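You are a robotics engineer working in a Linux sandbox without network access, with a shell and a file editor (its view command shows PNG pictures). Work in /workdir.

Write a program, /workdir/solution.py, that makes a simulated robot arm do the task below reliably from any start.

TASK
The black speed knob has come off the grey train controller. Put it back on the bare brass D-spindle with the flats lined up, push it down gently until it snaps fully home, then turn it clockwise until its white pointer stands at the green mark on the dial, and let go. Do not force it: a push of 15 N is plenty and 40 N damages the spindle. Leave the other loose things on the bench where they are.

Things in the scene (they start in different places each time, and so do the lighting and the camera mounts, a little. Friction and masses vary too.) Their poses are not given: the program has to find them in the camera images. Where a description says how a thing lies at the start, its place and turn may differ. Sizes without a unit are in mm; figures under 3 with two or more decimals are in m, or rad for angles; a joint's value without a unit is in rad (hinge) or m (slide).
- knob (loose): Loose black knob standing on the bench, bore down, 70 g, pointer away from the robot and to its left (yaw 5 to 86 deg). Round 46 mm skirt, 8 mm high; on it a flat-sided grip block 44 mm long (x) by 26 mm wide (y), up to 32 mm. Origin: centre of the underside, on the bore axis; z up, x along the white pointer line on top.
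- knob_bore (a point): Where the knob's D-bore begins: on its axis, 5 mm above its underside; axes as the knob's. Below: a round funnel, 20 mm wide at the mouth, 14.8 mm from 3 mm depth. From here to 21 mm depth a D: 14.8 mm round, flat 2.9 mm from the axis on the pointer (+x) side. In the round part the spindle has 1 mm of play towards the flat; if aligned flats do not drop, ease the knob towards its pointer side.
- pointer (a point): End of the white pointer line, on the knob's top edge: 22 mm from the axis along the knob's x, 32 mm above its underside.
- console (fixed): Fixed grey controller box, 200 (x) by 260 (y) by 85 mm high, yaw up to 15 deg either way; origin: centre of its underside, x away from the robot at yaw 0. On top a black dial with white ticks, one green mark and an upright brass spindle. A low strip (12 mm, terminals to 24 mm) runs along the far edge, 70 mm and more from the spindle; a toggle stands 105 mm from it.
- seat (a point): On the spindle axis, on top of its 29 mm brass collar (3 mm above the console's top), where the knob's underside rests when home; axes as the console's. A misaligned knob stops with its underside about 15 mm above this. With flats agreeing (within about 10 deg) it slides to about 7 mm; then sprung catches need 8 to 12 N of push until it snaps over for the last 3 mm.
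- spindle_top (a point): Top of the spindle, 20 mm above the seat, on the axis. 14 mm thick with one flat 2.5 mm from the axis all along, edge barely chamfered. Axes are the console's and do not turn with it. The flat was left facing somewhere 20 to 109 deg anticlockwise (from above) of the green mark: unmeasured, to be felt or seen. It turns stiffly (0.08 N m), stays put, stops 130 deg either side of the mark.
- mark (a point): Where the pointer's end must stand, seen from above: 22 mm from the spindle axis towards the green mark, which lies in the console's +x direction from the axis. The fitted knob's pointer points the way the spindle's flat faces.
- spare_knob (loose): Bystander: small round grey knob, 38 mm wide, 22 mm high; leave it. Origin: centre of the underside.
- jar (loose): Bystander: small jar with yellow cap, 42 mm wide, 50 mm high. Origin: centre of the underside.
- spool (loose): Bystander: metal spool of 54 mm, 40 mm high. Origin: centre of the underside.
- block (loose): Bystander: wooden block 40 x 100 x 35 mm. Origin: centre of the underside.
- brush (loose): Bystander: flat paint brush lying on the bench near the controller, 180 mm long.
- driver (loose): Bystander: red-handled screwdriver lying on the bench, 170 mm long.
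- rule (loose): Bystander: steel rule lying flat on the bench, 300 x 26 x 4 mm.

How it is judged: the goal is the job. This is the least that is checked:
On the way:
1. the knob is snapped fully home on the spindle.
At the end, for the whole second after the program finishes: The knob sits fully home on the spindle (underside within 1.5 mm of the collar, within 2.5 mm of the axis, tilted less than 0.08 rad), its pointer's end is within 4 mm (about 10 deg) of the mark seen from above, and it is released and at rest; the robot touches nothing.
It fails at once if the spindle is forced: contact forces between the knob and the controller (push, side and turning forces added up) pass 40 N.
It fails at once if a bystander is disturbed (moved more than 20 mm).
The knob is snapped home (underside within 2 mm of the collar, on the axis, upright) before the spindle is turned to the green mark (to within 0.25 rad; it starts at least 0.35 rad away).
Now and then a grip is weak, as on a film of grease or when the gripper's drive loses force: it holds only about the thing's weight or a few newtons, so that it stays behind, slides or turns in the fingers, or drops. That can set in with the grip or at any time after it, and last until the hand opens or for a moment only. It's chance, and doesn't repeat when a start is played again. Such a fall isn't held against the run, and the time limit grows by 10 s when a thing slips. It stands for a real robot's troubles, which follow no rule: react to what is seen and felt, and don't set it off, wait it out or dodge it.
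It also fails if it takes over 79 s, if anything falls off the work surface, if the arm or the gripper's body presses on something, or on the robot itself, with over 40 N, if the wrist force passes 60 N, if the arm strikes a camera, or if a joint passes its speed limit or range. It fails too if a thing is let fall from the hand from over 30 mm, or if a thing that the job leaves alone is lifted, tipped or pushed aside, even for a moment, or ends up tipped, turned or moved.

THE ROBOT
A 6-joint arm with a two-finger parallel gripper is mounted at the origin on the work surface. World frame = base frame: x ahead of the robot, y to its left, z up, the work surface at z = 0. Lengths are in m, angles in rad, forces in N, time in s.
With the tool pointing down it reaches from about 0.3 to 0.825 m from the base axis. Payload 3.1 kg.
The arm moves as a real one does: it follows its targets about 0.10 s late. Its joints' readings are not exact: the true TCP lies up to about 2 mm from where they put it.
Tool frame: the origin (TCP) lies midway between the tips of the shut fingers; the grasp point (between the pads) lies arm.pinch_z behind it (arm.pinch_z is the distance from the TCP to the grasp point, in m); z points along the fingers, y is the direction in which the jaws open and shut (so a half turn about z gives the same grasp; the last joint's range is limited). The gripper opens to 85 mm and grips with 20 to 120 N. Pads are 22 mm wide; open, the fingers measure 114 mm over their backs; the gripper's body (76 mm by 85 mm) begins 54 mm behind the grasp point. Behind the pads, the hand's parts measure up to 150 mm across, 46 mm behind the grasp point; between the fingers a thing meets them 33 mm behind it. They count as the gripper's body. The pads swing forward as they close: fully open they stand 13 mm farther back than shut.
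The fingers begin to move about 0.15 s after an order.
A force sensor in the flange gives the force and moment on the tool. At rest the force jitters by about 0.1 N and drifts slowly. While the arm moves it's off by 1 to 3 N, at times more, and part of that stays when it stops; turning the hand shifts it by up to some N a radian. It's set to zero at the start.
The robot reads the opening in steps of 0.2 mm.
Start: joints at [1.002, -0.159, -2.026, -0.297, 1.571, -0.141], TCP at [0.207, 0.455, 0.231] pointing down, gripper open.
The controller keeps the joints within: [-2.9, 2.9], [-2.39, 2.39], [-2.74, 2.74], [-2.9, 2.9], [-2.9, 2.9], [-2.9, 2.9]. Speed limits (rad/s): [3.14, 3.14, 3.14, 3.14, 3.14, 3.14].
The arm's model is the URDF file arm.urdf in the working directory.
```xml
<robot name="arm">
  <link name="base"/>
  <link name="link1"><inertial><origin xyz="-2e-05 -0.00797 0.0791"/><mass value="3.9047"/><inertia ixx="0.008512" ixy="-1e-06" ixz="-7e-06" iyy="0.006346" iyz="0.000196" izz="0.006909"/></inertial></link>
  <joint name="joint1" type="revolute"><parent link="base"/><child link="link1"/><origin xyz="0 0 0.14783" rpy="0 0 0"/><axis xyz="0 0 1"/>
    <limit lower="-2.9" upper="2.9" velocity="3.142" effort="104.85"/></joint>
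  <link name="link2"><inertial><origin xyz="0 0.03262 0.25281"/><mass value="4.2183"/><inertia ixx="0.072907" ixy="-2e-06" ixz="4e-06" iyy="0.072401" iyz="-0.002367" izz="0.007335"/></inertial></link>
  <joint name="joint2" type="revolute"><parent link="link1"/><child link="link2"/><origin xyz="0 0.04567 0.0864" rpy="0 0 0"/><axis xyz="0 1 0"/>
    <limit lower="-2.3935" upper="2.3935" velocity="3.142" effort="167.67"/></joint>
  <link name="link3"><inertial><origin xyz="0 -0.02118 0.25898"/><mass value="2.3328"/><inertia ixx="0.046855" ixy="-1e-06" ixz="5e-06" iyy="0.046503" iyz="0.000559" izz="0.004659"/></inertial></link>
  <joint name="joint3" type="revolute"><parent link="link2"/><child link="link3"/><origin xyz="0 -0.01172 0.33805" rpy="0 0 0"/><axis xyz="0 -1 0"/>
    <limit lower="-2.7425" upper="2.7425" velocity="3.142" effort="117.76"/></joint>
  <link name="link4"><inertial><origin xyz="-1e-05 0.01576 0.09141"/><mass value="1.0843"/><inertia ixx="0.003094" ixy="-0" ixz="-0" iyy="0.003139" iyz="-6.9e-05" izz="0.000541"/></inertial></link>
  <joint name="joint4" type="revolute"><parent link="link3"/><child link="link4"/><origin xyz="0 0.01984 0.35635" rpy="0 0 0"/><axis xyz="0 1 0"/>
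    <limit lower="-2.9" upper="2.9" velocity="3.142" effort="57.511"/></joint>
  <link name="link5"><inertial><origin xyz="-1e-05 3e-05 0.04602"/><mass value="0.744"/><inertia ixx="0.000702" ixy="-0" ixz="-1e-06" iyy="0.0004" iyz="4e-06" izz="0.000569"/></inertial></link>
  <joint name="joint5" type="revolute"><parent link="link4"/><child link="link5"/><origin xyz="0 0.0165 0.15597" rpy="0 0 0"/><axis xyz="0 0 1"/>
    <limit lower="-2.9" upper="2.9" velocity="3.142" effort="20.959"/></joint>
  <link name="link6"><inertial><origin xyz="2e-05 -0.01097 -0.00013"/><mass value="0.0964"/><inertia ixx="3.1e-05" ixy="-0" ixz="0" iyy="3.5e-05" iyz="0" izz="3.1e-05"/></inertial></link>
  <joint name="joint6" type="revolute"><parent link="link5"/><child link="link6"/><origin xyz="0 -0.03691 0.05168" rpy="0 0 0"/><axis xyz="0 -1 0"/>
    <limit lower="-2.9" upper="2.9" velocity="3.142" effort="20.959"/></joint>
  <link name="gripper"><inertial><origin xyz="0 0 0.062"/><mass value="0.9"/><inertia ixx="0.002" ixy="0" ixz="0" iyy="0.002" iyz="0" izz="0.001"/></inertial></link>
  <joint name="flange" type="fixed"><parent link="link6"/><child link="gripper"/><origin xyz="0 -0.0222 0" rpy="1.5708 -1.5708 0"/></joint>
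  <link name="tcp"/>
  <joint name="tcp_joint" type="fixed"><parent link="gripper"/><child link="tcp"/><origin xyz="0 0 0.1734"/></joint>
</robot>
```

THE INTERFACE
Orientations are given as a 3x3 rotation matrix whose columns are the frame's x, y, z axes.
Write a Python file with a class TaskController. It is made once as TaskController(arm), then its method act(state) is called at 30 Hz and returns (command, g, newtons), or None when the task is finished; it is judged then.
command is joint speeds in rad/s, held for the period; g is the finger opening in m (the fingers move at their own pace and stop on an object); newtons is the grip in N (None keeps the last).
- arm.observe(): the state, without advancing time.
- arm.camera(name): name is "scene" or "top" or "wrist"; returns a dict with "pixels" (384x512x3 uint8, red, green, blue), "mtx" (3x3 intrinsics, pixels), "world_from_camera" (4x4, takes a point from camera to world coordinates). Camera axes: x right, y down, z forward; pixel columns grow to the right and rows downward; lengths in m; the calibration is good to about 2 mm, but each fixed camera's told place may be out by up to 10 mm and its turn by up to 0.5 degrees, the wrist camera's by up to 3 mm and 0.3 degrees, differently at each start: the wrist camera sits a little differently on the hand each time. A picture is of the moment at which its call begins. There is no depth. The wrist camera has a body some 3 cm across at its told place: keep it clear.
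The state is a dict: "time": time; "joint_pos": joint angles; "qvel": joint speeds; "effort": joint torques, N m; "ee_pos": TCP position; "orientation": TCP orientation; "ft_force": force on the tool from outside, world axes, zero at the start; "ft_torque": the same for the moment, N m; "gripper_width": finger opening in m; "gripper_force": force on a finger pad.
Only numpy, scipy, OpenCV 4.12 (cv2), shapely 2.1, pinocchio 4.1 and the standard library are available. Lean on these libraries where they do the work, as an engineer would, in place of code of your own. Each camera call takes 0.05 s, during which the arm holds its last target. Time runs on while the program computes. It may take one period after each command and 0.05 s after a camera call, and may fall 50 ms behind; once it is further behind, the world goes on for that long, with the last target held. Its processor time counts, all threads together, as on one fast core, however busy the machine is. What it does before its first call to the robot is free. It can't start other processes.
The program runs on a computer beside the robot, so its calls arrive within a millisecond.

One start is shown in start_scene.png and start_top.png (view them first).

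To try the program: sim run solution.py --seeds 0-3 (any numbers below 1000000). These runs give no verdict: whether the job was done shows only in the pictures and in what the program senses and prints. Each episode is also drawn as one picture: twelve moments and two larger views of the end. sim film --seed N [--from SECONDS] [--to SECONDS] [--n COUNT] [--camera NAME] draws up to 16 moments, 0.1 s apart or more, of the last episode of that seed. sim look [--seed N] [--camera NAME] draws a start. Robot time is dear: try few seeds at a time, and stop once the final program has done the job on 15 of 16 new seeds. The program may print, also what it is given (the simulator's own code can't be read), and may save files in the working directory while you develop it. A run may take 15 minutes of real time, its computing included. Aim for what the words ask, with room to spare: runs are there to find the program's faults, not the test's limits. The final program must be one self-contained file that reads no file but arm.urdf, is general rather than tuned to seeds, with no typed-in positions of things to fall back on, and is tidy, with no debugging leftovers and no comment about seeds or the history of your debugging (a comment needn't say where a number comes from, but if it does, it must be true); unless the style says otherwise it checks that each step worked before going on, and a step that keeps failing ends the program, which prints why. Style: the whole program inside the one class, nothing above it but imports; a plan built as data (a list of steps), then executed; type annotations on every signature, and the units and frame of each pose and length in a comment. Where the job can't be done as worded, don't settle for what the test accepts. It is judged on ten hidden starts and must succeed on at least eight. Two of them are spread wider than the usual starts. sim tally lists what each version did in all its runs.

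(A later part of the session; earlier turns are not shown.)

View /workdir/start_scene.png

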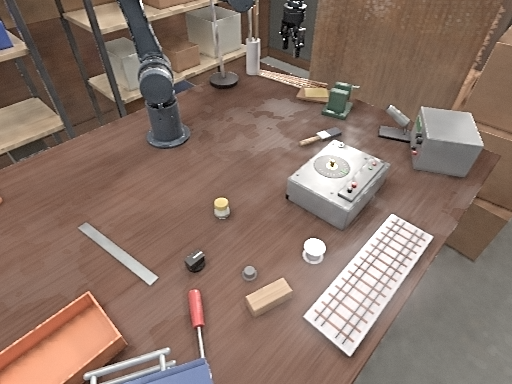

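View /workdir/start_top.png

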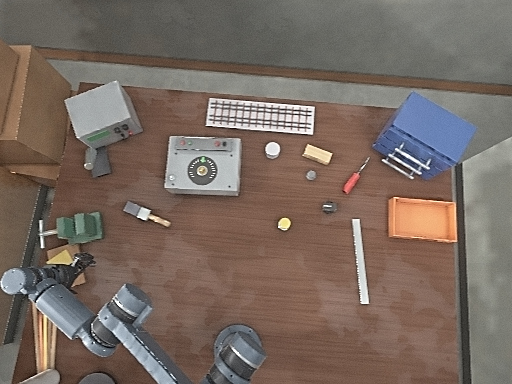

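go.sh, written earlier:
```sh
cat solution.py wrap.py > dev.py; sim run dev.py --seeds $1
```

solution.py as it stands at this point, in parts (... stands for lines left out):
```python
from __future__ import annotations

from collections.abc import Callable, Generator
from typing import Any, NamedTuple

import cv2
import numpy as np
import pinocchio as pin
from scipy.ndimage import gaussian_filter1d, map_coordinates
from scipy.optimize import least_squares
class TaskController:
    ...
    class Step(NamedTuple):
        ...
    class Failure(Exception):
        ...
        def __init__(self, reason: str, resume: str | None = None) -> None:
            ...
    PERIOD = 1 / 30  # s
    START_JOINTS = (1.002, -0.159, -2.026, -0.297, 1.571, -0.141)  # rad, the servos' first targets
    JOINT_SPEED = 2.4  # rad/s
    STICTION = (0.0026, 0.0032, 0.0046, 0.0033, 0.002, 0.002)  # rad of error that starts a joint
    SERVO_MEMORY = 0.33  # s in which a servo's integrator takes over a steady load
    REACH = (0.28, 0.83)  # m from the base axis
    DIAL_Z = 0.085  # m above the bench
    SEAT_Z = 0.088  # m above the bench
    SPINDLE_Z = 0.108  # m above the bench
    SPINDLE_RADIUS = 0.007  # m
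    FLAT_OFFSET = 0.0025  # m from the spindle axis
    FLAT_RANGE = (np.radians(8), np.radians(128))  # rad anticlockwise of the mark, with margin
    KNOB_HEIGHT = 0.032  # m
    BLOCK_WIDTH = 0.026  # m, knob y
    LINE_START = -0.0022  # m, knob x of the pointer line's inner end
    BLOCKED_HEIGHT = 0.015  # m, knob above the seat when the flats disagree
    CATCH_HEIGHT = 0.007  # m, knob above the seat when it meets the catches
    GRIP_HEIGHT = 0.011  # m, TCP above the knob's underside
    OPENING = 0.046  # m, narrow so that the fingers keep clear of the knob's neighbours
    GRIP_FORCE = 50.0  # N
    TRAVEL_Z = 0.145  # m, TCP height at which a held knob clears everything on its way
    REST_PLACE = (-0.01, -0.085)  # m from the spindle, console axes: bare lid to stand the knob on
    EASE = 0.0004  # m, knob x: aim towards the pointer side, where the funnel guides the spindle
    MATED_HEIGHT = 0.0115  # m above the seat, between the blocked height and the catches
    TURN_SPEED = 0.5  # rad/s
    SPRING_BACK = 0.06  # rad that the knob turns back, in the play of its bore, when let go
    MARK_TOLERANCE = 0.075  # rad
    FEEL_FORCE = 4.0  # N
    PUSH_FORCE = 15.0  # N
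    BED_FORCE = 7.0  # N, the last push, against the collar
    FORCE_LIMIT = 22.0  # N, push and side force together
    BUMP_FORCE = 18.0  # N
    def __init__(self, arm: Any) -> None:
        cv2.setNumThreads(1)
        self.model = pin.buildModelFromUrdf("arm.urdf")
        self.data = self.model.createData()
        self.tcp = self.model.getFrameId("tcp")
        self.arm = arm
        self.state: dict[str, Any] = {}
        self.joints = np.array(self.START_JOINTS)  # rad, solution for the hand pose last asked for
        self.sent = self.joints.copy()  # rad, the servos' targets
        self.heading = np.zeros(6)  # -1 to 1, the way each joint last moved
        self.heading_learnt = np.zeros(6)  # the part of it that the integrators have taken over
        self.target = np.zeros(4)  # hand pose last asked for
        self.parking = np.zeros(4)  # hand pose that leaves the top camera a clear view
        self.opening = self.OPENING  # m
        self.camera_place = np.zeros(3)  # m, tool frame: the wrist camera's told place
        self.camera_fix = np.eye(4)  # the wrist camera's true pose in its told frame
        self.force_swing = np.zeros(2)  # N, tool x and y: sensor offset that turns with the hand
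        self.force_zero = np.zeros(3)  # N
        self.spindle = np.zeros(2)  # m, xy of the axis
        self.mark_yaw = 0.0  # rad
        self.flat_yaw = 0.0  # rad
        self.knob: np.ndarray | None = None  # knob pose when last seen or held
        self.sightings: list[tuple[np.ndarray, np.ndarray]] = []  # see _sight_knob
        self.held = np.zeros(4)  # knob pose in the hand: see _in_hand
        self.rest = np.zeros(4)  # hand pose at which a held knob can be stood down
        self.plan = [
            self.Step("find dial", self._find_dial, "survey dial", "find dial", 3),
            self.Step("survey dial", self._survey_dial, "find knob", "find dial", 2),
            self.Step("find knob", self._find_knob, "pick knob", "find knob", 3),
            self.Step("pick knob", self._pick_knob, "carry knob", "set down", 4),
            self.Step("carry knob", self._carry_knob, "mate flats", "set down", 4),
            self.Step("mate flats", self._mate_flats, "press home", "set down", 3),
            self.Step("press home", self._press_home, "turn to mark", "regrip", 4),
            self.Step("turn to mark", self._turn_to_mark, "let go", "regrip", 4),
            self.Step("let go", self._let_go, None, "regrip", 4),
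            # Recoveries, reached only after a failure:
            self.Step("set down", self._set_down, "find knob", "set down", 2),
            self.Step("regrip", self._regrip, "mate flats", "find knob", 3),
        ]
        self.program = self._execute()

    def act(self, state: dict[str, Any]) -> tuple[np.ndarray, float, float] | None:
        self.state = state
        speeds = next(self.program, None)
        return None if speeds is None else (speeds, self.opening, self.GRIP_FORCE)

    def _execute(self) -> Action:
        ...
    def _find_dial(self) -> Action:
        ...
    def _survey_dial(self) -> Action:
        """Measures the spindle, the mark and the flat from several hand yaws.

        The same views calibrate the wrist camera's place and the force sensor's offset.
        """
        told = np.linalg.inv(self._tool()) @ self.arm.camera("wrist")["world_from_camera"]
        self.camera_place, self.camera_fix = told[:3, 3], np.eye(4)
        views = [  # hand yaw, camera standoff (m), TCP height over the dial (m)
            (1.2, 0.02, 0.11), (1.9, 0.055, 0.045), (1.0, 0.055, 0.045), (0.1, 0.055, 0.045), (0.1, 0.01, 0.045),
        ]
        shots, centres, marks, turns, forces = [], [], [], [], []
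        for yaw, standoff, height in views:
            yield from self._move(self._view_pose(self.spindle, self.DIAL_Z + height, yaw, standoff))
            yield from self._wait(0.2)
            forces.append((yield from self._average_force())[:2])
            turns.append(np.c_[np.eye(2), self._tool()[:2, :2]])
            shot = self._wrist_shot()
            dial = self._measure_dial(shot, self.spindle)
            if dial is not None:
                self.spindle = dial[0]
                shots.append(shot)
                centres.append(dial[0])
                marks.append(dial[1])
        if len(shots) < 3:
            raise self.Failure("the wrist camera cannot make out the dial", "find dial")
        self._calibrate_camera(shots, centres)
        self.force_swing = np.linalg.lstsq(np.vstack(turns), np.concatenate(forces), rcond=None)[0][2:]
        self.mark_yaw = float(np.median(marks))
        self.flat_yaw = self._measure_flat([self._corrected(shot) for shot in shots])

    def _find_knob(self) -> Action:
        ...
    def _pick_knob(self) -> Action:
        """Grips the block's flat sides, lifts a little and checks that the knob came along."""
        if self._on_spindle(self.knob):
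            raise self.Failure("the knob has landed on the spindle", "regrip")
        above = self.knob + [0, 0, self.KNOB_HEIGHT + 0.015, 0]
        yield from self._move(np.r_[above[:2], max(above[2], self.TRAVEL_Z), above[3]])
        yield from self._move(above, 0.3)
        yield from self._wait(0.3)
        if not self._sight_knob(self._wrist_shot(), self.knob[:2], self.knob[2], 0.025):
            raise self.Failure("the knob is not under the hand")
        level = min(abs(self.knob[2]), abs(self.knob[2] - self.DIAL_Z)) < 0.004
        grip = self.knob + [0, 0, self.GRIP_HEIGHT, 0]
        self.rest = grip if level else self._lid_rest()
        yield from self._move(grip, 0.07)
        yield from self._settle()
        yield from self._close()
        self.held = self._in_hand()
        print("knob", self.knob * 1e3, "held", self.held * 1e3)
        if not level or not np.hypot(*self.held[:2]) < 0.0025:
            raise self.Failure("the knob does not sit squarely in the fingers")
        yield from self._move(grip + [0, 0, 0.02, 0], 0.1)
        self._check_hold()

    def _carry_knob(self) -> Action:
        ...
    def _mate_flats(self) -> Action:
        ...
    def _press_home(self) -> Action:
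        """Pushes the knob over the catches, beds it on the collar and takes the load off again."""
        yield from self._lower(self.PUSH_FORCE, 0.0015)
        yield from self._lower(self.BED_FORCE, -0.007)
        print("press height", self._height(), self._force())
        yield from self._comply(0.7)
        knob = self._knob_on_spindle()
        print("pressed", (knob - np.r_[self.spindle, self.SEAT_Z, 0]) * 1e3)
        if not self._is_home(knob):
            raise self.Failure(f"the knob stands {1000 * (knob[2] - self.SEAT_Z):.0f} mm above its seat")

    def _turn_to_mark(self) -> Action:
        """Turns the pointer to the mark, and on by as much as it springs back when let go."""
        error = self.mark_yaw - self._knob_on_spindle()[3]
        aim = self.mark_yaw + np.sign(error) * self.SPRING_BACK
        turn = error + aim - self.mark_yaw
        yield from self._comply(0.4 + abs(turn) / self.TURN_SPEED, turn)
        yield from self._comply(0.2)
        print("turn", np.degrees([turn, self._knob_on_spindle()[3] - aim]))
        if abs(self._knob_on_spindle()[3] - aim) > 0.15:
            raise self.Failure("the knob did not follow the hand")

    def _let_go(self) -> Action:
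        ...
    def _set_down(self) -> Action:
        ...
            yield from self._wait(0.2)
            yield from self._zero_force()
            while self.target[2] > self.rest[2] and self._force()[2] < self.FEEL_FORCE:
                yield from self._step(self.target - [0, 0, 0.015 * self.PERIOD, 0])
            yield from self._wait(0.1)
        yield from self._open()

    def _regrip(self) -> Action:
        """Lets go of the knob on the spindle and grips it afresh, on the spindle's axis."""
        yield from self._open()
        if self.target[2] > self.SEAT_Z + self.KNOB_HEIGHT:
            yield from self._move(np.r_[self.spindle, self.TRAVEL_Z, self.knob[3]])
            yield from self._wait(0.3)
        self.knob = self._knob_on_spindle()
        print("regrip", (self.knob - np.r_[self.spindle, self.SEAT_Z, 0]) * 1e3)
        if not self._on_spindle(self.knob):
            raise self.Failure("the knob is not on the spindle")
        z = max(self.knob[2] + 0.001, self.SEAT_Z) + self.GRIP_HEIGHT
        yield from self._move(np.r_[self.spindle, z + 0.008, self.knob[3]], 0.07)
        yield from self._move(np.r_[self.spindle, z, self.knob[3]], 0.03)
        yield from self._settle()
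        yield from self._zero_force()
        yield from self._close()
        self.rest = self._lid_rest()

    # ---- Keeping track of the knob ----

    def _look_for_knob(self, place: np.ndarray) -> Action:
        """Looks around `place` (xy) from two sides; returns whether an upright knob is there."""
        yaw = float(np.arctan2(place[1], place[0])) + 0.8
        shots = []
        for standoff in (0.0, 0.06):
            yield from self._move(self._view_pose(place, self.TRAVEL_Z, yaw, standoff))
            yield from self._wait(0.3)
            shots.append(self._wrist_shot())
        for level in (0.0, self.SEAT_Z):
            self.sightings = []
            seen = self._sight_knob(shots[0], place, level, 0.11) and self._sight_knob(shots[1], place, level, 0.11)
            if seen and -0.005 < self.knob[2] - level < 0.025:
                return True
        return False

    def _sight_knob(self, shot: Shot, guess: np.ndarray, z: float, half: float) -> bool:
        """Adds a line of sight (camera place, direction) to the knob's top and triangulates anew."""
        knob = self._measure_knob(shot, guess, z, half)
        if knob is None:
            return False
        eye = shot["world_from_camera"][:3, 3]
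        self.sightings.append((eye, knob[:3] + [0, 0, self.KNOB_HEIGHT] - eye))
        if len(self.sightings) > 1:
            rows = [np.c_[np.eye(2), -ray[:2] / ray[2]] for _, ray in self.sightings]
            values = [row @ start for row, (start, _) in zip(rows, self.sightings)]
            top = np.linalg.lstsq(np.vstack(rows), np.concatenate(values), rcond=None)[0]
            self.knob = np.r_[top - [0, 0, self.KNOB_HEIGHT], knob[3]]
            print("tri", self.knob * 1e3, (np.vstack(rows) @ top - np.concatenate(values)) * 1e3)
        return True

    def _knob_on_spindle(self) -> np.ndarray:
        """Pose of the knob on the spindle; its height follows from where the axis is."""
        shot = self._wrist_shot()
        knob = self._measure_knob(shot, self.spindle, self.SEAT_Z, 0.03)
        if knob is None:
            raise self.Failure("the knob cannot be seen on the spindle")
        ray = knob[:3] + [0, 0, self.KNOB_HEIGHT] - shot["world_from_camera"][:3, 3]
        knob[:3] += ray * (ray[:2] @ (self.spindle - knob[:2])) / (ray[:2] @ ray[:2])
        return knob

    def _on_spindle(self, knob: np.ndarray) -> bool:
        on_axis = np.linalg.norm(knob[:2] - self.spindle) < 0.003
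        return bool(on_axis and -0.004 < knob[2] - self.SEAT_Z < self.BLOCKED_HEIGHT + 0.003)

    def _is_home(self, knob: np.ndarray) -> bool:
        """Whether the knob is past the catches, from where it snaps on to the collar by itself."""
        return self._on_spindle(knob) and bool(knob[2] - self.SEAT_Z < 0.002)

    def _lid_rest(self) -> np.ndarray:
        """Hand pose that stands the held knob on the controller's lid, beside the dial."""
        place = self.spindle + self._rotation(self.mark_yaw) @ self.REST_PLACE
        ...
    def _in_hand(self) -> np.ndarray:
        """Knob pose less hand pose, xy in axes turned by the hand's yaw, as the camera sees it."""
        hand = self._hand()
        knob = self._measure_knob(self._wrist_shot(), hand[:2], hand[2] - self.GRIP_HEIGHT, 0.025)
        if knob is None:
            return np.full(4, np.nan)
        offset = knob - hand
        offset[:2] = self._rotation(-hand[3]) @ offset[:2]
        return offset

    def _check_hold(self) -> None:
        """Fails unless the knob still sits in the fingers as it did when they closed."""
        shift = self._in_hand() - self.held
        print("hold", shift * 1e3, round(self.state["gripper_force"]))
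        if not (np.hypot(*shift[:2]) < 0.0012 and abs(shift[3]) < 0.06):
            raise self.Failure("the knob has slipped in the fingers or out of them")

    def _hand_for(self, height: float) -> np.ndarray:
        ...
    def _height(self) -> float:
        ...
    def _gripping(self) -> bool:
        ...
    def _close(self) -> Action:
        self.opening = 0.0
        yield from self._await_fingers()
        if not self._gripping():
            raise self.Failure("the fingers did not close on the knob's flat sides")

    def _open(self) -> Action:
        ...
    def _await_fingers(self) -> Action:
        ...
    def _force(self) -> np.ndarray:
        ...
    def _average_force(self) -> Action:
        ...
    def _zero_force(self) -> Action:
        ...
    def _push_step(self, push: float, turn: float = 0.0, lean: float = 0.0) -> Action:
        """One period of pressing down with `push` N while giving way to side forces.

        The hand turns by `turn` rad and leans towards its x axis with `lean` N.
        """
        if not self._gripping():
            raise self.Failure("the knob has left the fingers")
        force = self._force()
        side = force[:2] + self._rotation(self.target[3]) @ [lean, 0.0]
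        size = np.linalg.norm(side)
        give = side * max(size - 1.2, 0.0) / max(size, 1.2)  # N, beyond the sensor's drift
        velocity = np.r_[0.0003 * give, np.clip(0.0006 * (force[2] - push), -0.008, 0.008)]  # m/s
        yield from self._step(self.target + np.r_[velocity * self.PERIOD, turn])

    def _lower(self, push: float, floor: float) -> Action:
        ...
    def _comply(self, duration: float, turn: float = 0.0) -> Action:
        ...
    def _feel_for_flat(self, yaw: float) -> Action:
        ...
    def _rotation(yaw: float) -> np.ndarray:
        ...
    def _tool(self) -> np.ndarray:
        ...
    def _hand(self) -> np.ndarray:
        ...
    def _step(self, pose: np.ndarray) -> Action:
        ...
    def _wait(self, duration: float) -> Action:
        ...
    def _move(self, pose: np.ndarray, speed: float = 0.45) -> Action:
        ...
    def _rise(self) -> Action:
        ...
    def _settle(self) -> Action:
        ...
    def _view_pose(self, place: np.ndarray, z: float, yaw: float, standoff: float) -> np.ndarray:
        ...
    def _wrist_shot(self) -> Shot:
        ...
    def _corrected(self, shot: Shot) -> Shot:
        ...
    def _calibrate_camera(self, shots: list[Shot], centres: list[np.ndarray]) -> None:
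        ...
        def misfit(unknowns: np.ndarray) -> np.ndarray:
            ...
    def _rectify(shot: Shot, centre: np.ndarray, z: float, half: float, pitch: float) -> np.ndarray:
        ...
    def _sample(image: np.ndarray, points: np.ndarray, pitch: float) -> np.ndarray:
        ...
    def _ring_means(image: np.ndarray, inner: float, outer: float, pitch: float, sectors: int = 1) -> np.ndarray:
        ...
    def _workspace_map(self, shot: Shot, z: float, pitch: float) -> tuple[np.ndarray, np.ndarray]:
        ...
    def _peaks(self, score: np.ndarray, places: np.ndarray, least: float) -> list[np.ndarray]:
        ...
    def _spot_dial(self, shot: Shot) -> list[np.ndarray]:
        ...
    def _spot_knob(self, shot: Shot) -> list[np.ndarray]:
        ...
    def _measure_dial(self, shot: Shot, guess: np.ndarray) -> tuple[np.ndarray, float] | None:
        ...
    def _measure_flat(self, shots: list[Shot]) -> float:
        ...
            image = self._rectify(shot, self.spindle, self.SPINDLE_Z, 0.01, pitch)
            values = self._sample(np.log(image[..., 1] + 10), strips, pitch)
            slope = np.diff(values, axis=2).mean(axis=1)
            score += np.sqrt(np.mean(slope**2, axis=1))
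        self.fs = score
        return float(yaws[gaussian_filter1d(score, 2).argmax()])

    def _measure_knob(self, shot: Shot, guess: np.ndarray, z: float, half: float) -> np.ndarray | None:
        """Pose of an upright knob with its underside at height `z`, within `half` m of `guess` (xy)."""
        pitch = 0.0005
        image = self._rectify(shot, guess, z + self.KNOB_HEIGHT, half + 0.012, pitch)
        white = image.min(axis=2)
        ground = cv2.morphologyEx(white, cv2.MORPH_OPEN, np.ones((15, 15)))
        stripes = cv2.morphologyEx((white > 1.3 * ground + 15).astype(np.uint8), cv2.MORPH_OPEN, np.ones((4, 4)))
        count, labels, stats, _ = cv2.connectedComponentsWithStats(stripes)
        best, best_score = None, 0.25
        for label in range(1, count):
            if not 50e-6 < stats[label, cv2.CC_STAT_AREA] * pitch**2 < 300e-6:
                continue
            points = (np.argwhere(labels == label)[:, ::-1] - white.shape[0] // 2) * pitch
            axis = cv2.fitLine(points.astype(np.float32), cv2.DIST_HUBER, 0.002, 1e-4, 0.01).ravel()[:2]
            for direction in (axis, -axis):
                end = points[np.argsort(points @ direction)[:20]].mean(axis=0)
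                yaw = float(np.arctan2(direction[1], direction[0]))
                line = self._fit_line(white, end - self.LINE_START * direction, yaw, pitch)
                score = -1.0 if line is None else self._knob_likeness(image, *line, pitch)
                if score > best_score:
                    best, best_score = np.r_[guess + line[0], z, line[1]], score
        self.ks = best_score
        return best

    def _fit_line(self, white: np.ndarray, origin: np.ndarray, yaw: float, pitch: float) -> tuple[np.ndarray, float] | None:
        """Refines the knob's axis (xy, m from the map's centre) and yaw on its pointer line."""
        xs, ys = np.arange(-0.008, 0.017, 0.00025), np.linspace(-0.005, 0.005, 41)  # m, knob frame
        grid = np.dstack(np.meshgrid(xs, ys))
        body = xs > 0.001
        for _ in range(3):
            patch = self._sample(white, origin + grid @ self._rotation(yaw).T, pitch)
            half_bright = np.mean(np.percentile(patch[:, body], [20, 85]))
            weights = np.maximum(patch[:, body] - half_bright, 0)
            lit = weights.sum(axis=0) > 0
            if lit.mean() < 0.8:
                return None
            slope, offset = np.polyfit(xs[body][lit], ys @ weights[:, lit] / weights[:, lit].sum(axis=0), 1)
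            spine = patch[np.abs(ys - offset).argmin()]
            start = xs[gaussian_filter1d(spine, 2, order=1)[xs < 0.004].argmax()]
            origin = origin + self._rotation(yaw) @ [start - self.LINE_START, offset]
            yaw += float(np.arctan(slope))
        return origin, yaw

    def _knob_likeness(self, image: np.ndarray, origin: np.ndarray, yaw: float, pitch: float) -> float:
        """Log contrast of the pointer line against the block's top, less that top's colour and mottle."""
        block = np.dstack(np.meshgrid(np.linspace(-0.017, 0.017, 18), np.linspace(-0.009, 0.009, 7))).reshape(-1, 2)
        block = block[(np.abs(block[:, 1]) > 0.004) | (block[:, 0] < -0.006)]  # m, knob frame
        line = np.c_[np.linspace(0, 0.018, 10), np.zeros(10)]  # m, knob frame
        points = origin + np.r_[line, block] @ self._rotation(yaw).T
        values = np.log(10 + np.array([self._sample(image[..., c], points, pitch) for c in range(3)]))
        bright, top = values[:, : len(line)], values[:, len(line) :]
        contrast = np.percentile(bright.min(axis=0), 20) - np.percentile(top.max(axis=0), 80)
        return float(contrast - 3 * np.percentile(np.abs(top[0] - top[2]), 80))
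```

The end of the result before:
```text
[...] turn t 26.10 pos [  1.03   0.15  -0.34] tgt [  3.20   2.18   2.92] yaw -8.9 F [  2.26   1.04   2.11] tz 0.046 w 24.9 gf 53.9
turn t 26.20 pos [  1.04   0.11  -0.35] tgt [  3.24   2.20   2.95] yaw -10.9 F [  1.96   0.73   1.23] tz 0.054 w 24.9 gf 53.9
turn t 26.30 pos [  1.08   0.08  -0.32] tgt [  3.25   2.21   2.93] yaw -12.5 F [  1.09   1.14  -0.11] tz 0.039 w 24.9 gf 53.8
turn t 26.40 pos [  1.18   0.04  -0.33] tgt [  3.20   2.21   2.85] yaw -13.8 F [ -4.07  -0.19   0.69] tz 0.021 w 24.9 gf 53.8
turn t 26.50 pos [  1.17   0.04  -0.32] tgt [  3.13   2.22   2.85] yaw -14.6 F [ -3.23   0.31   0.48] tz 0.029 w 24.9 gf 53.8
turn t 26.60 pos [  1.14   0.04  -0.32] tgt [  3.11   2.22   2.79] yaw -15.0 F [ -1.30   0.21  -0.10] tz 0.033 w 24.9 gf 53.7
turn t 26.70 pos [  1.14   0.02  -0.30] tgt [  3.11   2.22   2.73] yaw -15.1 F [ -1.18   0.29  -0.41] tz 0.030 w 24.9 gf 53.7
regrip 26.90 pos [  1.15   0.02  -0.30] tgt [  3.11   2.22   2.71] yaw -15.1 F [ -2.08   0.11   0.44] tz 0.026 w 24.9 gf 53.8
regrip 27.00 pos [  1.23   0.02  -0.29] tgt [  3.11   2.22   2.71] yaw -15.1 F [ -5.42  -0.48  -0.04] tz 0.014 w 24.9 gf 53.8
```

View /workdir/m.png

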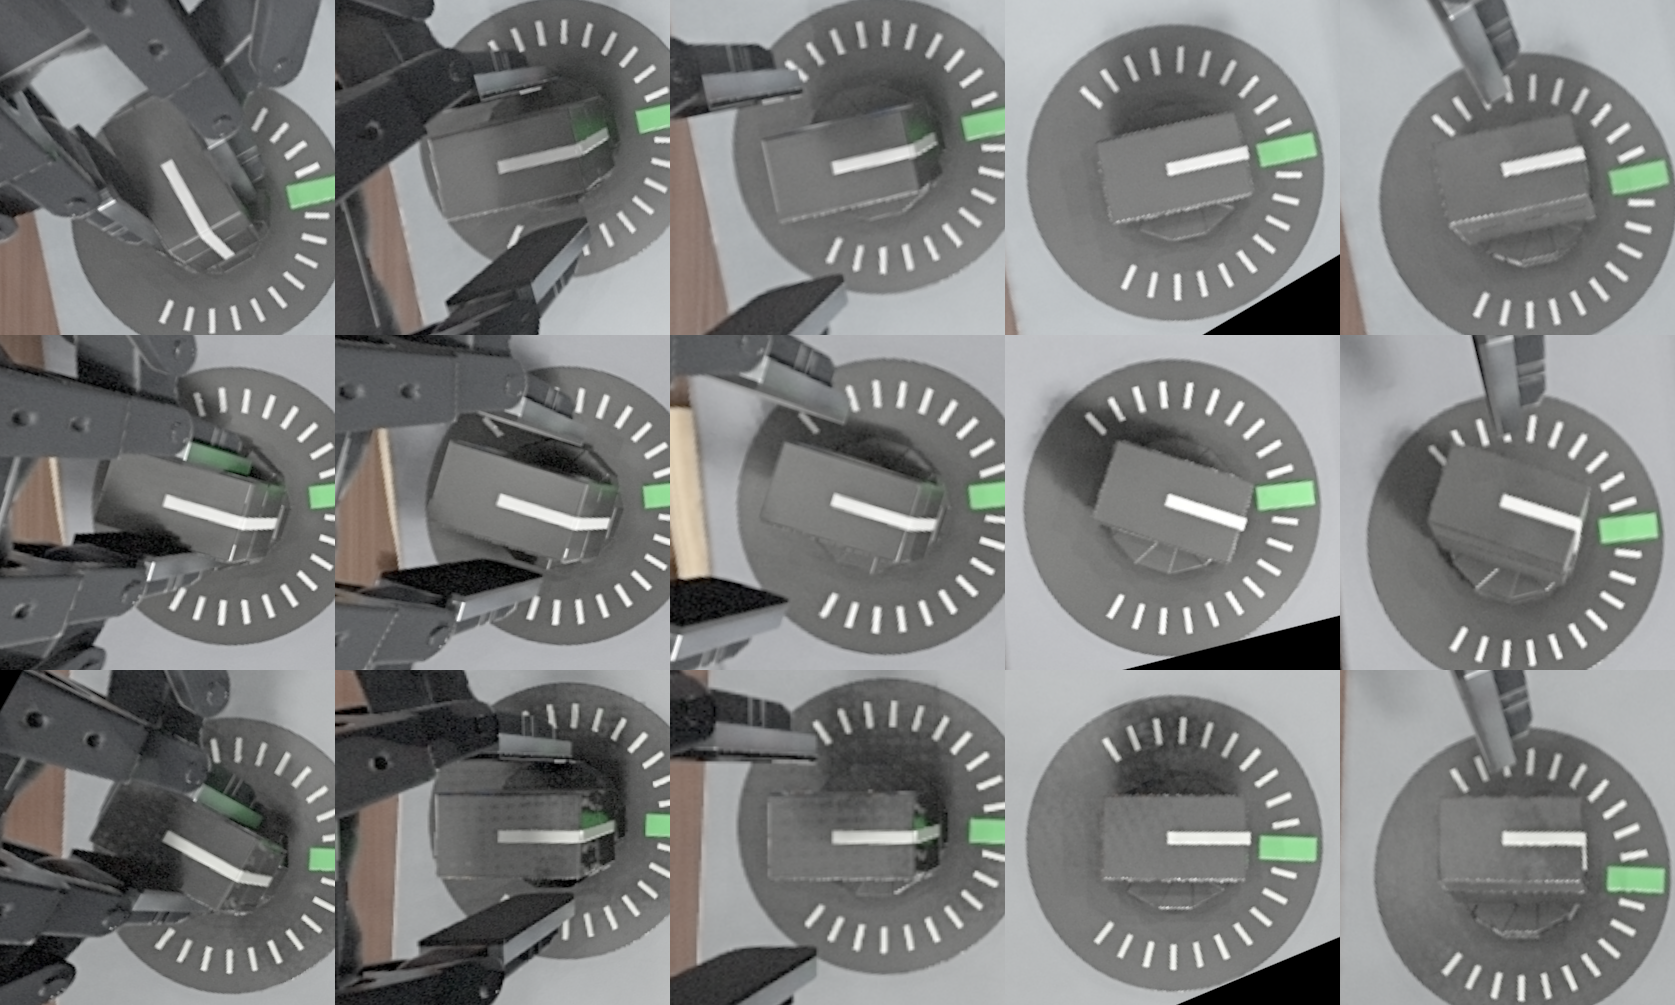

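```bash
cd /workdir; cat > ed.py <<'E'
s=open('solution.py').read()
def between(a,b,new):
    global s
    i=s.index(a); j=s.index(b,i) if b else len(s); s=s[:i]+new+s[j:]
def rep(a,b):
    global s
    assert a in s,a
    s=s.replace(a,b)
between('            self.Step("press home"','        ]\n        self.program','''            self.Step("press home", self._press_home, "regrip", "regrip", 3),
            self.Step("regrip", self._regrip, "turn to mark", "find knob", 4),
            self.Step("turn to mark", self._turn_to_mark, "let go", "regrip", 4),
            self.Step("let go", self._let_go, None, "regrip", 4),
            self.Step("set down", self._set_down, "find knob", "set down", 2),  # only after a failure
''')
between('        """Pushes the knob over','    def _turn_to','''        """Pushes the knob over the catches and beds it on the collar."""
        yield from self._lower(self.PUSH_FORCE, 0.0015)
        yield from self._lower(self.BED_FORCE, -0.007)
        print("press height", self._height(), self._force())
        yield from self._comply(0.3)
        if self._height() > 0.003:
            raise self.Failure("the knob did not go over the catches")

    def _regrip(self) -> Action:
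        """Lets go, which unloads the spindle, checks that the knob is home and grips it on the axis."""
        yield from self._open()
        clear = self.SEAT_Z + self.KNOB_HEIGHT + self.BLOCKED_HEIGHT
        if self.target[2] > clear:
            yield from self._move(np.r_[self.spindle, self.TRAVEL_Z, self.knob[3]])
            yield from self._wait(0.3)
        self.knob = self._knob_on_spindle()
        print("regrip", (self.knob - np.r_[self.spindle, self.SEAT_Z, 0]) * 1e3)
        home = self._is_home(self.knob)
        z = self.GRIP_HEIGHT + (self.SEAT_Z + 0.001 if home else self.knob[2])
        yield from self._move(np.r_[self.spindle, z + 0.007, self.knob[3]], 0.07)
        yield from self._move(np.r_[self.spindle, z, self.knob[3]], 0.013)
        yield from self._settle()
        yield from self._zero_force()
        yield from self._close()
        self.rest = self._lid_rest()
        if not home:
            raise self.Failure("the knob is not fully home", "mate flats")

''')
i=s.rindex('    def _regrip'); j=s.index('    # ---- Keeping'); s=s[:i]+s[j:]
rep('''        if not level or not np.hypot''','''        if self.state["gripper_force"] < self.GRIP_FORCE / 2:
            raise self.Failure("the grip is weak")
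        if not level or not np.hypot''')
rep("0.0003 * give","0.0004 * give")
between('        for level in (0.0, self.SEAT_Z)','    def _on_spindle','''        for level in (0.0, self.SEAT_Z):
            first, second = (self._measure_knobs(shot, place, level, 0.11)[:2] for shot in shots)
            for pair in product(first, second):
                self.sightings = [self._line_of_sight(shot, knob) for shot, knob in zip(shots, pair)]
                knob = self._triangulate(pair[0][3])
                if knob is not None and -0.005 < knob[2] - level < 0.025 and np.cos(pair[0][3] - pair[1][3]) > 0.97:
                    self.knob = knob
                    return True
        return False

    def _line_of_sight(self, shot: Shot, knob: np.ndarray) -> tuple[np.ndarray, np.ndarray]:
        """The camera's place and the vector from there to the top of a knob seen at pose `knob`."""
        eye = shot["world_from_camera"][:3, 3]
        return eye, knob[:3] + [0, 0, self.KNOB_HEIGHT] - eye

    def _triangulate(self, yaw: float) -> np.ndarray | None:
        """Knob pose where the lines of sight meet, if they do."""
        rows = [np.c_[np.eye(2), -ray[:2] / ray[2]] for _, ray in self.sightings]
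        values = np.concatenate([row @ eye for row, (eye, _) in zip(rows, self.sightings)])
        top = np.linalg.lstsq(np.vstack(rows), values, rcond=None)[0]
        print("tri", top * 1e3, (np.vstack(rows) @ top - values) * 1e3)
        if np.abs(np.vstack(rows) @ top - values).max() > 0.001:
            return None
        return np.r_[top - [0, 0, self.KNOB_HEIGHT], yaw]

    def _knob_near(self, shot: Shot, place: np.ndarray, z: float) -> np.ndarray:
        """Pose of the knob that should be at `place` (xy), taking its underside to be at height `z`."""
        for knob in self._measure_knobs(shot, place, z, 0.025):
            if np.linalg.norm(knob[:2] - place) < 0.015:
                return knob
        raise self.Failure("the knob is not where it should be")

    def _knob_on_spindle(self) -> np.ndarray:
        """Pose of the knob on the spindle; its height follows from where the axis is."""
        shot = self._wrist_shot()
        knob = self._knob_near(shot, self.spindle, self.SEAT_Z + 0.004)
        ray = self._line_of_sight(shot, knob)[1]
        knob[:3] += ray * (ray[:2] @ (self.spindle - knob[:2])) / (ray[:2] @ ray[:2])
        if not self._on_spindle(knob):
            raise self.Failure("the knob is not on the spindle")
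        return knob

''')
between('        if not self._sight_knob(self._wrist','        level =','''        shot = self._wrist_shot()
        seen = self._knob_near(shot, self.knob[:2], self.knob[2])
        self.sightings.append(self._line_of_sight(shot, seen))
        knob = self._triangulate(seen[3])
        if knob is None:
            raise self.Failure("the views of the knob disagree")
        self.knob = knob
''')
between('        knob = self._measure_knob(self._wrist_shot(), hand','        offset[:2] =','''        offset = self._knob_near(self._wrist_shot(), hand[:2], hand[2] - self.GRIP_HEIGHT) - hand
''')
rep("from typing","from itertools import product\nfrom typing")
rep("# see _sight_knob","# see _line_of_sight")
rep("if not level or not np.hypot(*self.held[:2]) < 0.0025:","if not level or np.hypot(*self.held[:2]) > 0.0025:")
rep("if not (np.hypot(*shift[:2]) < 0.0012 and abs(shift[3]) < 0.06):","if np.hypot(*shift[:2]) > 0.0012 or abs(shift[3]) > 0.08:")
rep("slipped in the fingers or out of them","slipped in the fingers")
between('    def _measure_knob(','        pitch =','''    def _measure_knobs(self, shot: Shot, guess: np.ndarray, z: float, half: float) -> list[np.ndarray]:
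        """Poses, likeliest first, of upright knobs at height `z` within about `half` m of `guess` (xy)."""
''')
rep("        best, best_score = None, 0.25\n","        found = []\n")
between('                if score > best_score','    def _fit_line','''                if score > 0.1:
                    found.append((score, np.r_[guess + line[0], z, line[1]]))
        self.ks = sorted(found, key=lambda item: -item[0])
        return [knob for _, knob in sorted(found, key=lambda item: -item[0])]

''')
between('        """Log contrast of the pointer',None,'''        """Log contrast of the pointer line against the block's top, less that top's colour and mottle."""
        block = np.dstack(np.meshgrid(np.linspace(-0.018, 0.018, 37), np.linspace(-0.009, 0.009, 19))).reshape(-1, 2)
        block = block[(np.abs(block[:, 1]) > 0.0045) | (block[:, 0] < -0.005)]  # m, knob frame
        line = np.c_[np.linspace(0, 0.018, 10), np.zeros(10)]  # m, knob frame
        points = origin + np.r_[line, block] @ self._rotation(yaw).T
        values = np.log(20 + np.array([self._sample(image[..., c], points, pitch) for c in range(3)]))
        bright, top = values[:, : len(line)], values[:, len(line) :]
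        contrast = min(np.percentile(bright.min(axis=0), 20) - np.percentile(top.max(axis=0), 80), 0.7)
        shading = np.c_[np.ones(len(block)), block]
        mottle = np.std(top[1] - shading @ np.linalg.lstsq(shading, top[1], rcond=None)[0])
        return float(contrast - 2 * np.percentile(np.abs(top[0] - top[2]), 80) - 2 * mottle)
''')
open('solution.py','w').write(s)
E
python ed.py; cat > t3.py <<'E'
import pickle,glob,cv2,numpy as np,sys
from solution import TaskController as T
np.set_printoptions(precision=1,suppress=True,linewidth=200)
for f in sorted(glob.glob('d/run_*')):
    log,sh,v=pickle.load(open(f,'rb')); c=T(None); c.camera_fix=v['camera_fix']; print(f)
    for n,cur,st,cam in sh:
        if n!='wrist' or cur=='survey dial': continue
        cam=c._corrected(cam); p=st['ee_pos']
        if cur=='find knob':
            g=cam['world_from_camera'][:2,3]; z=.088 if np.linalg.norm(g-v['spindle'])<.12 else 0; h=.11
        else:
            g=p[:2]; z=p[2]-.011 if st['gripper_width']<.03 else (.088 if p[2]>.08 else 0); h=.025
        c._measure_knobs(cam,g,z,h)
        print(f"  {cur[:6]} {st['time']:.1f}",[(round(s,2),int(np.linalg.norm(k[:2]-g)*1e3),int(np.degrees(k[3]))) for s,k in c.ks])
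E
python t3.py
```

```text
d/run_452_246.pkl
  find k 8.7 [(0.57, 10, 73)]
  find k 9.6 [(0.62, 65, 73)]
  pick k 11.2 [(0.52, 0, 73)]
  pick k 12.8 [(0.46, 0, 71)]
  pick k 13.2 [(0.46, 0, 71)]
  carry  14.0 [(0.45, 0, 72)]
  carry  15.4 [(0.42, 0, 59)]
  regrip 22.4 [(0.49, 1, 59), (0.45, 31, -128)]
  turn t 24.5 [(0.43, 31, -128), (0.42, 1, 58)]
  turn t 26.9 [(0.56, 1, 13), (0.47, 31, -173)]
  turn t 26.9 [(0.56, 1, 13), (0.47, 31, -173)]
  let go 27.4 [(0.65, 0, 17), (0.5, 30, -171)]
  regrip 27.4 [(0.64, 0, 17), (0.51, 30, -171)]
  turn t 29.8 [(0.53, 1, 17), (0.48, 31, -170)]
  turn t 30.7 [(0.56, 1, 12), (0.48, 32, -175)]
  turn t 30.7 [(0.56, 1, 12), (0.48, 32, -175)]
  let go 31.3 [(0.65, 0, 16), (0.52, 30, -172)]
  regrip 31.3 [(0.65, 0, 16), (0.51, 29, -171)]
  turn t 33.6 [(0.54, 1, 16), (0.46, 31, -171)]
  turn t 34.5 [(0.56, 1, 12), (0.47, 31, -175)]
  turn t 34.5 [(0.56, 1, 12), (0.47, 31, -175)]
  let go 35.1 [(0.64, 2, 16), (0.48, 30, -170)]
d/run_501_282.pkl
  find k 9.4 [(0.64, 14, 6)]
  find k 10.3 [(0.64, 47, 6)]
  pick k 11.7 [(0.19, 0, 6)]
  pick k 13.2 [(0.27, 0, 6)]
  pick k 13.7 [(0.27, 0, 6)]
  carry  14.4 [(0.29, 0, 6)]
  carry  16.5 [(0.33, 0, 16)]
  carry  17.6 [(0.33, 0, 16)]
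  press  22.7 [(0.43, 29, -170), (0.34, 0, 16)]
  regrip 23.2 [(0.62, 1, 17), (0.44, 31, -169)]
  find k 25.1 [(0.64, 9, 17), (0.19, 21, -162)]
  find k 25.9 [(0.61, 68, 17)]
  regrip 27.3 [(0.64, 1, 17), (0.48, 28, -165)]
  find k 28.7 [(0.64, 8, 17), (0.18, 21, -162)]
  find k 29.5 [(0.62, 67, 17)]
  regrip 30.9 [(0.64, 1, 17), (0.47, 28, -165)]
d/run_586_226.pkl
  find k 9.5 [(0.65, 10, 56)]
  find k 10.4 [(0.51, 53, 56)]
  pick k 11.9 [(0.61, 0, 56)]
  pick k 13.5 [(0.45, 0, 56)]
  pick k 13.9 [(0.47, 0, 55)]
  carry  14.7 [(0.46, 0, 55)]
  carry  16.4 [(0.36, 0, 32)]
  carry  17.4 [(0.35, 0, 32)]
  press  22.6 [(0.44, 29, -156), (0.34, 1, 29)]
  turn t 22.6 [(0.44, 29, -156), (0.31, 1, 29)]
  turn t 24.4 [(0.17, 1, -1)]
  turn t 24.4 [(0.15, 1, -1)]
  regrip 25.0 [(0.23, 0, 0)]
  find k 27.0 [(0.64, 10, 0)]
  find k 27.8 [(0.6, 69, 0), (0.15, 64, -180)]
  regrip 29.4 [(0.54, 1, 0)]
  find k 30.9 [(0.65, 7, 0)]
  find k 31.8 [(0.61, 65, 0), (0.16, 61, -179)]
  pick k 36.7 [(0.32, 10, 0)]
  find k 42.5 [(0.65, 8, 2)]
  find k 43.4 [(0.61, 62, 2), (0.11, 53, -176)]
  find k 49.1 []
  find k 49.9 []
  find k 52.1 [(0.65, 3, 2)]
  find k 53.0 [(0.62, 60, 2), (0.1, 54, -177)]
  regrip 54.5 [(0.55, 0, 2), (0.11, 21, 182)]
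d/run_591_139.pkl
  find k 9.8 [(0.65, 18, 88)]
  find k 10.6 [(0.62, 44, 88)]
  pick k 12.8 [(0.64, 0, 88)]
  pick k 14.4 [(0.59, 0, 87)]
  pick k 14.8 [(0.59, 0, 87)]
  carry  15.6 [(0.57, 0, 87)]
  carry  17.4 [(0.51, 0, 61), (0.28, 29, -125)]
  carry  18.4 [(0.51, 0, 61), (0.33, 29, -126)]
  press  23.4 [(0.51, 0, 61), (0.44, 29, -126)]
  turn t 23.4 [(0.51, 0, 61), (0.44, 29, -126)]
  turn t 26.8 [(0.28, 29, 158), (0.15, 0, -15)]
  turn t 26.8 [(0.27, 29, 158), (0.15, 0, -15)]
  regrip 27.4 [(0.3, 3, -12), (0.21, 26, 165)]
  find k 29.5 [(0.67, 10, -12)]
  find k 30.3 [(0.64, 68, -12), (0.21, 65, 167)]
  regrip 32.0 [(0.59, 1, -12), (0.36, 26, 168)]
  find k 33.6 [(0.67, 10, -12)]
  find k 34.5 [(0.64, 67, -12), (0.2, 64, 167)]
  pick k 37.0 [(0.47, 10, -12)]
  find k 40.4 [(0.67, 12, -11)]
  find k 41.2 [(0.66, 62, -11), (0.18, 55, 168)]
  regrip 42.8 [(0.61, 1, -11), (0.32, 21, 168)]
```

```bash
cd /workdir; cat > ed.py <<'E'
s=open('solution.py').read()
def rep(a,b):
    global s
    assert a in s,a
    s=s.replace(a,b)
rep("z: float, half: float) -> list[np.ndarray]:\n        \"\"\"Poses, likeliest first, of upright knobs at height `z` within about `half` m of `guess` (xy).\"\"\"","z: float, half: float, least: float) -> list[np.ndarray]:\n        \"\"\"Poses of upright knobs at height `z`, within about `half` m of `guess` (xy).\n\n        Only those with a likeness over `least` are returned, the likeliest first.\n        \"\"\"")
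rep("if score > 0.1:","if score > least:")
rep("place, level, 0.11)","place, level, 0.11, 0.1)")
rep("place, z, 0.025)","place, z, 0.025, -0.4)")
rep('''        shift = self._in_hand() - self.held
''','''        if not self._gripping():
            raise self.Failure("the knob has left the fingers")
        shift = self._in_hand() - self.held
''')
open('solution.py','w').write(s)
E
python ed.py; sed -i 's/g,z,h)/g,z,h,-.4)/' t3.py; mv d/run_* old/;  sh go.sh 2,4,7,8
```

```text
seed 2: ran (30.95 s)
  peaks (forces smoothed over 0.04 s; joint_speed as a share of its limit): {'wrist_N': 8.13, 'joint_speed': 0.6}
  printed:
    calib [-0.7  -2.23 -1.36 -1.63 -1.32  1.28] [ 0.24  0.39 -0.08 -0.2   0.   -0.23  0.36 -0.41 -0.52  0.45 -0.35 -1.11 -0.68 -0.54 -0.44  0.43]
    tri [ 644.76 -210.3    31.42] [ 0.01 -0.01 -0.01  0.01]
    tri [ 644.79 -210.29   31.62] [ 0.02 -0.01 -0.03 -0.01  0.01  0.03]
    settle 0 [0.39 0.25 0.35 0.37]
    knob [ 644.69 -210.71   -0.45  480.79] held [  0.33   0.23 -11.     1.74]
    hold [-0.01  0.08  0.   -5.43] 54
    hold [ 0.15  0.13 -0.   -4.42] 54
    hold [ 0.1  -0.01 -0.   -7.53] 53
    settle 5 [ 0.46 -0.15  0.65 -0.48]
    hold [ 0.1   0.01  0.   -8.96] 53
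    mate height 0.006975838989143737 [-0.46 -0.14  1.35]
    press height -0.00032368419217400357 [-3.13 -1.89  7.5 ]
    regrip [   0.     -0.     -1.24 1051.27]
    settle 5 [0.14 0.44 0.7  0.99]
    turn [-74.92  -0.15]
    final [ 0.14  0.27 -1.84 -0.2 ]
    29.6 s: the knob is home and points at the mark.
    find dial@0.0 survey dial@0.0 find knob@6.9 pick knob@10.6 carry knob@13.9 mate flats@17.9 press home@20.9 regrip@22.4 turn to mark@25.1 let go@28.4
    d/run_565_273.pkl swing [-0.07  1.41] mark/flat [-11.64  60.36]
    peak side/z {'mate flats': array([1.13, 1.14]), 'press home': array([4.42, 8.37]), 'regrip': array([4.45, 8.33]), 'turn to mark': array([4.98, 3.75]), 'let go': array([4.01, 2.63])}
seed 4: ran (31.42 s)
  peaks (forces smoothed over 0.04 s; joint_speed as a share of its limit): {'wrist_N': 7.21, 'joint_speed': 0.6}
  printed:
    calib [-0.27  0.87 -2.52 -1.39  0.36  4.92] [-0.27  0.3   0.11 -0.17  0.25 -0.03  0.37 -0.83 -0.46  0.73 -0.14  0.44 -1.26 -0.46  0.12  1.64]
    tri [ 585.07 -272.75   31.87] [ 0.01 -0.03 -0.01  0.03]
    tri [ 585.03 -272.75   31.51] [-0.05 -0.03  0.01  0.06  0.05 -0.03]
    settle 0 [ 0.19 -0.25  0.32  0.15]
    knob [ 585.11 -272.66   -0.54 1538.31] held [ -0.24   0.03 -11.    -3.06]
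    hold [0.   0.01 0.   0.41] 54
    hold [ 0.02  0.08 -0.   -0.9 ] 54
    hold [-0.19  0.04 -0.    2.81] 54
    settle 0 [0.47 0.07 0.7  0.01]
    hold [-0.04  0.05  0.    1.08] 54
    mate height 0.006856643706985341 [-0.32  0.3   0.96]
    press height -0.0004132618741686245 [-2.62  0.61  7.48]
    regrip [   0.18   -0.16   -0.98 1066.98]
    settle 0 [0.4  0.17 0.78 0.27]
    turn [-76.02   0.12]
    final [-0.   -0.01 -1.77  0.24]
    30.1 s: the knob is home and points at the mark.
    find dial@0.0 survey dial@0.0 find knob@7.3 pick knob@10.6 carry knob@14.8 mate flats@18.4 press home@21.5 regrip@23.0 turn to mark@25.5 let go@28.8
    d/run_591_139.pkl swing [-2.51 -1.45] mark/flat [-11.76  61.24]
    peak side/z {'mate flats': array([1.52, 0.78]), 'press home': array([3.39, 8.02]), 'regrip': array([2.5, 7.7]), 'turn to mark': array([6.22, 7.38]), 'let go': array([1.4 , 2.46])}
seed 7: ran (33.05 s)
  peaks (forces smoothed over 0.04 s; joint_speed as a share of its limit): {'wrist_N': 8.12, 'joint_speed': 0.6}
  printed:
    calib [ 0.72 -0.43 -0.2  -0.48 -0.81  4.36] [-0.02  0.14 -0.04  0.06  0.01 -0.32  0.23 -0.91 -0.19  1.03  0.36 -0.21 -0.1  -0.16 -0.27  1.45]
    tri [ 532.58 -229.54   32.89] [ 0.03 -0.08 -0.03  0.08]
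    tri [ 532.5  -229.55   31.75] [-0.05 -0.13  0.13  0.14 -0.08 -0.02]
    settle 0 [ 0.29 -0.1   0.29  0.12]
    knob [ 532.52 -229.65   -0.24  728.95] held [  0.09   0.16 -11.     0.77]
    hold [0.   0.01 0.   0.69] 53
    hold [ 0.16  0.09 -0.    0.02] 53
    hold [-0.01 -0.01 -0.   -3.86] 53
    settle 0 [0.46 0.08 0.75 0.03]
    hold [-0.01 -0.03  0.    0.16] 53
    mate height 0.006958688589204648 [-0.58 -0.4   1.35]
    press height -0.00040039968235562606 [-3.28 -0.5   7.73]
    regrip [ -0.02   0.05  -1.37 671.36]
    settle 0 [0.25 0.37 0.73 0.59]
    25.9 s: 'turn to mark' failed: the knob has left the fingers
    regrip [  0.     0.18  -1.31 543.29]
    settle 0 [-0.01  0.09 -0.85  0.01]
    turn [-41.5    0.06]
    final [ 0.04  0.09 -1.61 -0.04]
    31.8 s: the knob is home and points at the mark.
    find dial@0.0 survey dial@0.0 find knob@7.4 pick knob@10.8 carry knob@14.2 mate flats@17.7 press home@20.7 regrip@22.2 turn to mark@24.8 regrip@25.9 turn to mark@28.4 let go@30.5
    d/run_650_161.pkl swing [2.37 1.19] mark/flat [-7.45 38.55]
    peak side/z {'mate flats': array([1.35, 0.8 ]), 'press home': array([4.71, 8.36]), 'regrip': array([3.89, 8.43]), 'turn to mark': array([2.12, 3.05]), 'let go': array([5.24, 2.8 ])}
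seed 8: ran (32.15 s)
  peaks (forces smoothed over 0.04 s; joint_speed as a share of its limit): {'wrist_N': 6.78, 'joint_speed': 0.61}
  printed:
    calib [ 0.53 -1.13 -0.21 -1.48 -0.34  1.3 ] [ 0.14  0.31  0.03 -0.16 -0.13 -0.11  0.34 -0.39 -0.38  0.34  0.26 -0.56 -0.11 -0.49 -0.11  0.43]
    tri [ 448.87 -223.2    33.05] [ 0.   -0.01 -0.    0.01]
    tri [ 448.81 -223.2    32.43] [-0.06  0.01  0.07  0.08 -0.02 -0.09]
    settle 0 [ 0.26 -0.14  0.25  0.17]
    knob [ 448.87 -223.27    0.46  623.02] held [  0.37   0.34 -11.    -8.6 ]
    hold [ 0.33 -0.02  0.    1.85] 53
    hold [ 0.13  0.06 -0.    2.52] 53
    hold [ 0.04 -0.26 -0.    3.6 ] 53
    settle 10 [ 0.45  0.02  0.59 -0.55]
    hold [ 0.05 -0.22  0.    3.15] 53
    mate height 0.007144200517319968 [-1.13 -1.04  4.19]
    press height 0.00039020002504250306 [-1.93 -1.85  7.05]
    regrip [   0.16    0.     -0.57 1817.92]
    settle 8 [0.15 0.46 0.73 1.09]
    turn [-98.65   0.14]
    final [ 0.05  0.31 -1.22  0.64]
    30.9 s: the knob is home and points at the mark.
    find dial@0.0 survey dial@0.0 find knob@6.2 pick knob@10.2 carry knob@13.6 mate flats@18.2 press home@21.3 regrip@22.7 turn to mark@25.4 let go@29.5
    d/run_440_354.pkl swing [-4.97 -0.79] mark/flat [  8.38 104.38]
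    peak side/z {'mate flats': array([1.83, 3.47]), 'press home': array([3.62, 7.8 ]), 'regrip': array([2.73, 7.61]), 'turn to mark': array([5.96, 6.7 ]), 'let go': array([1.39, 6.01])}
seed 2 drawn, picture: /workdir/pics/film_14_2.png
seed 4 drawn, picture: /workdir/pics/film_14_4.png
seed 7 drawn, picture: /workdir/pics/film_14_7.png
seed 8 drawn, picture: /workdir/pics/film_14_8.png
4 run
```

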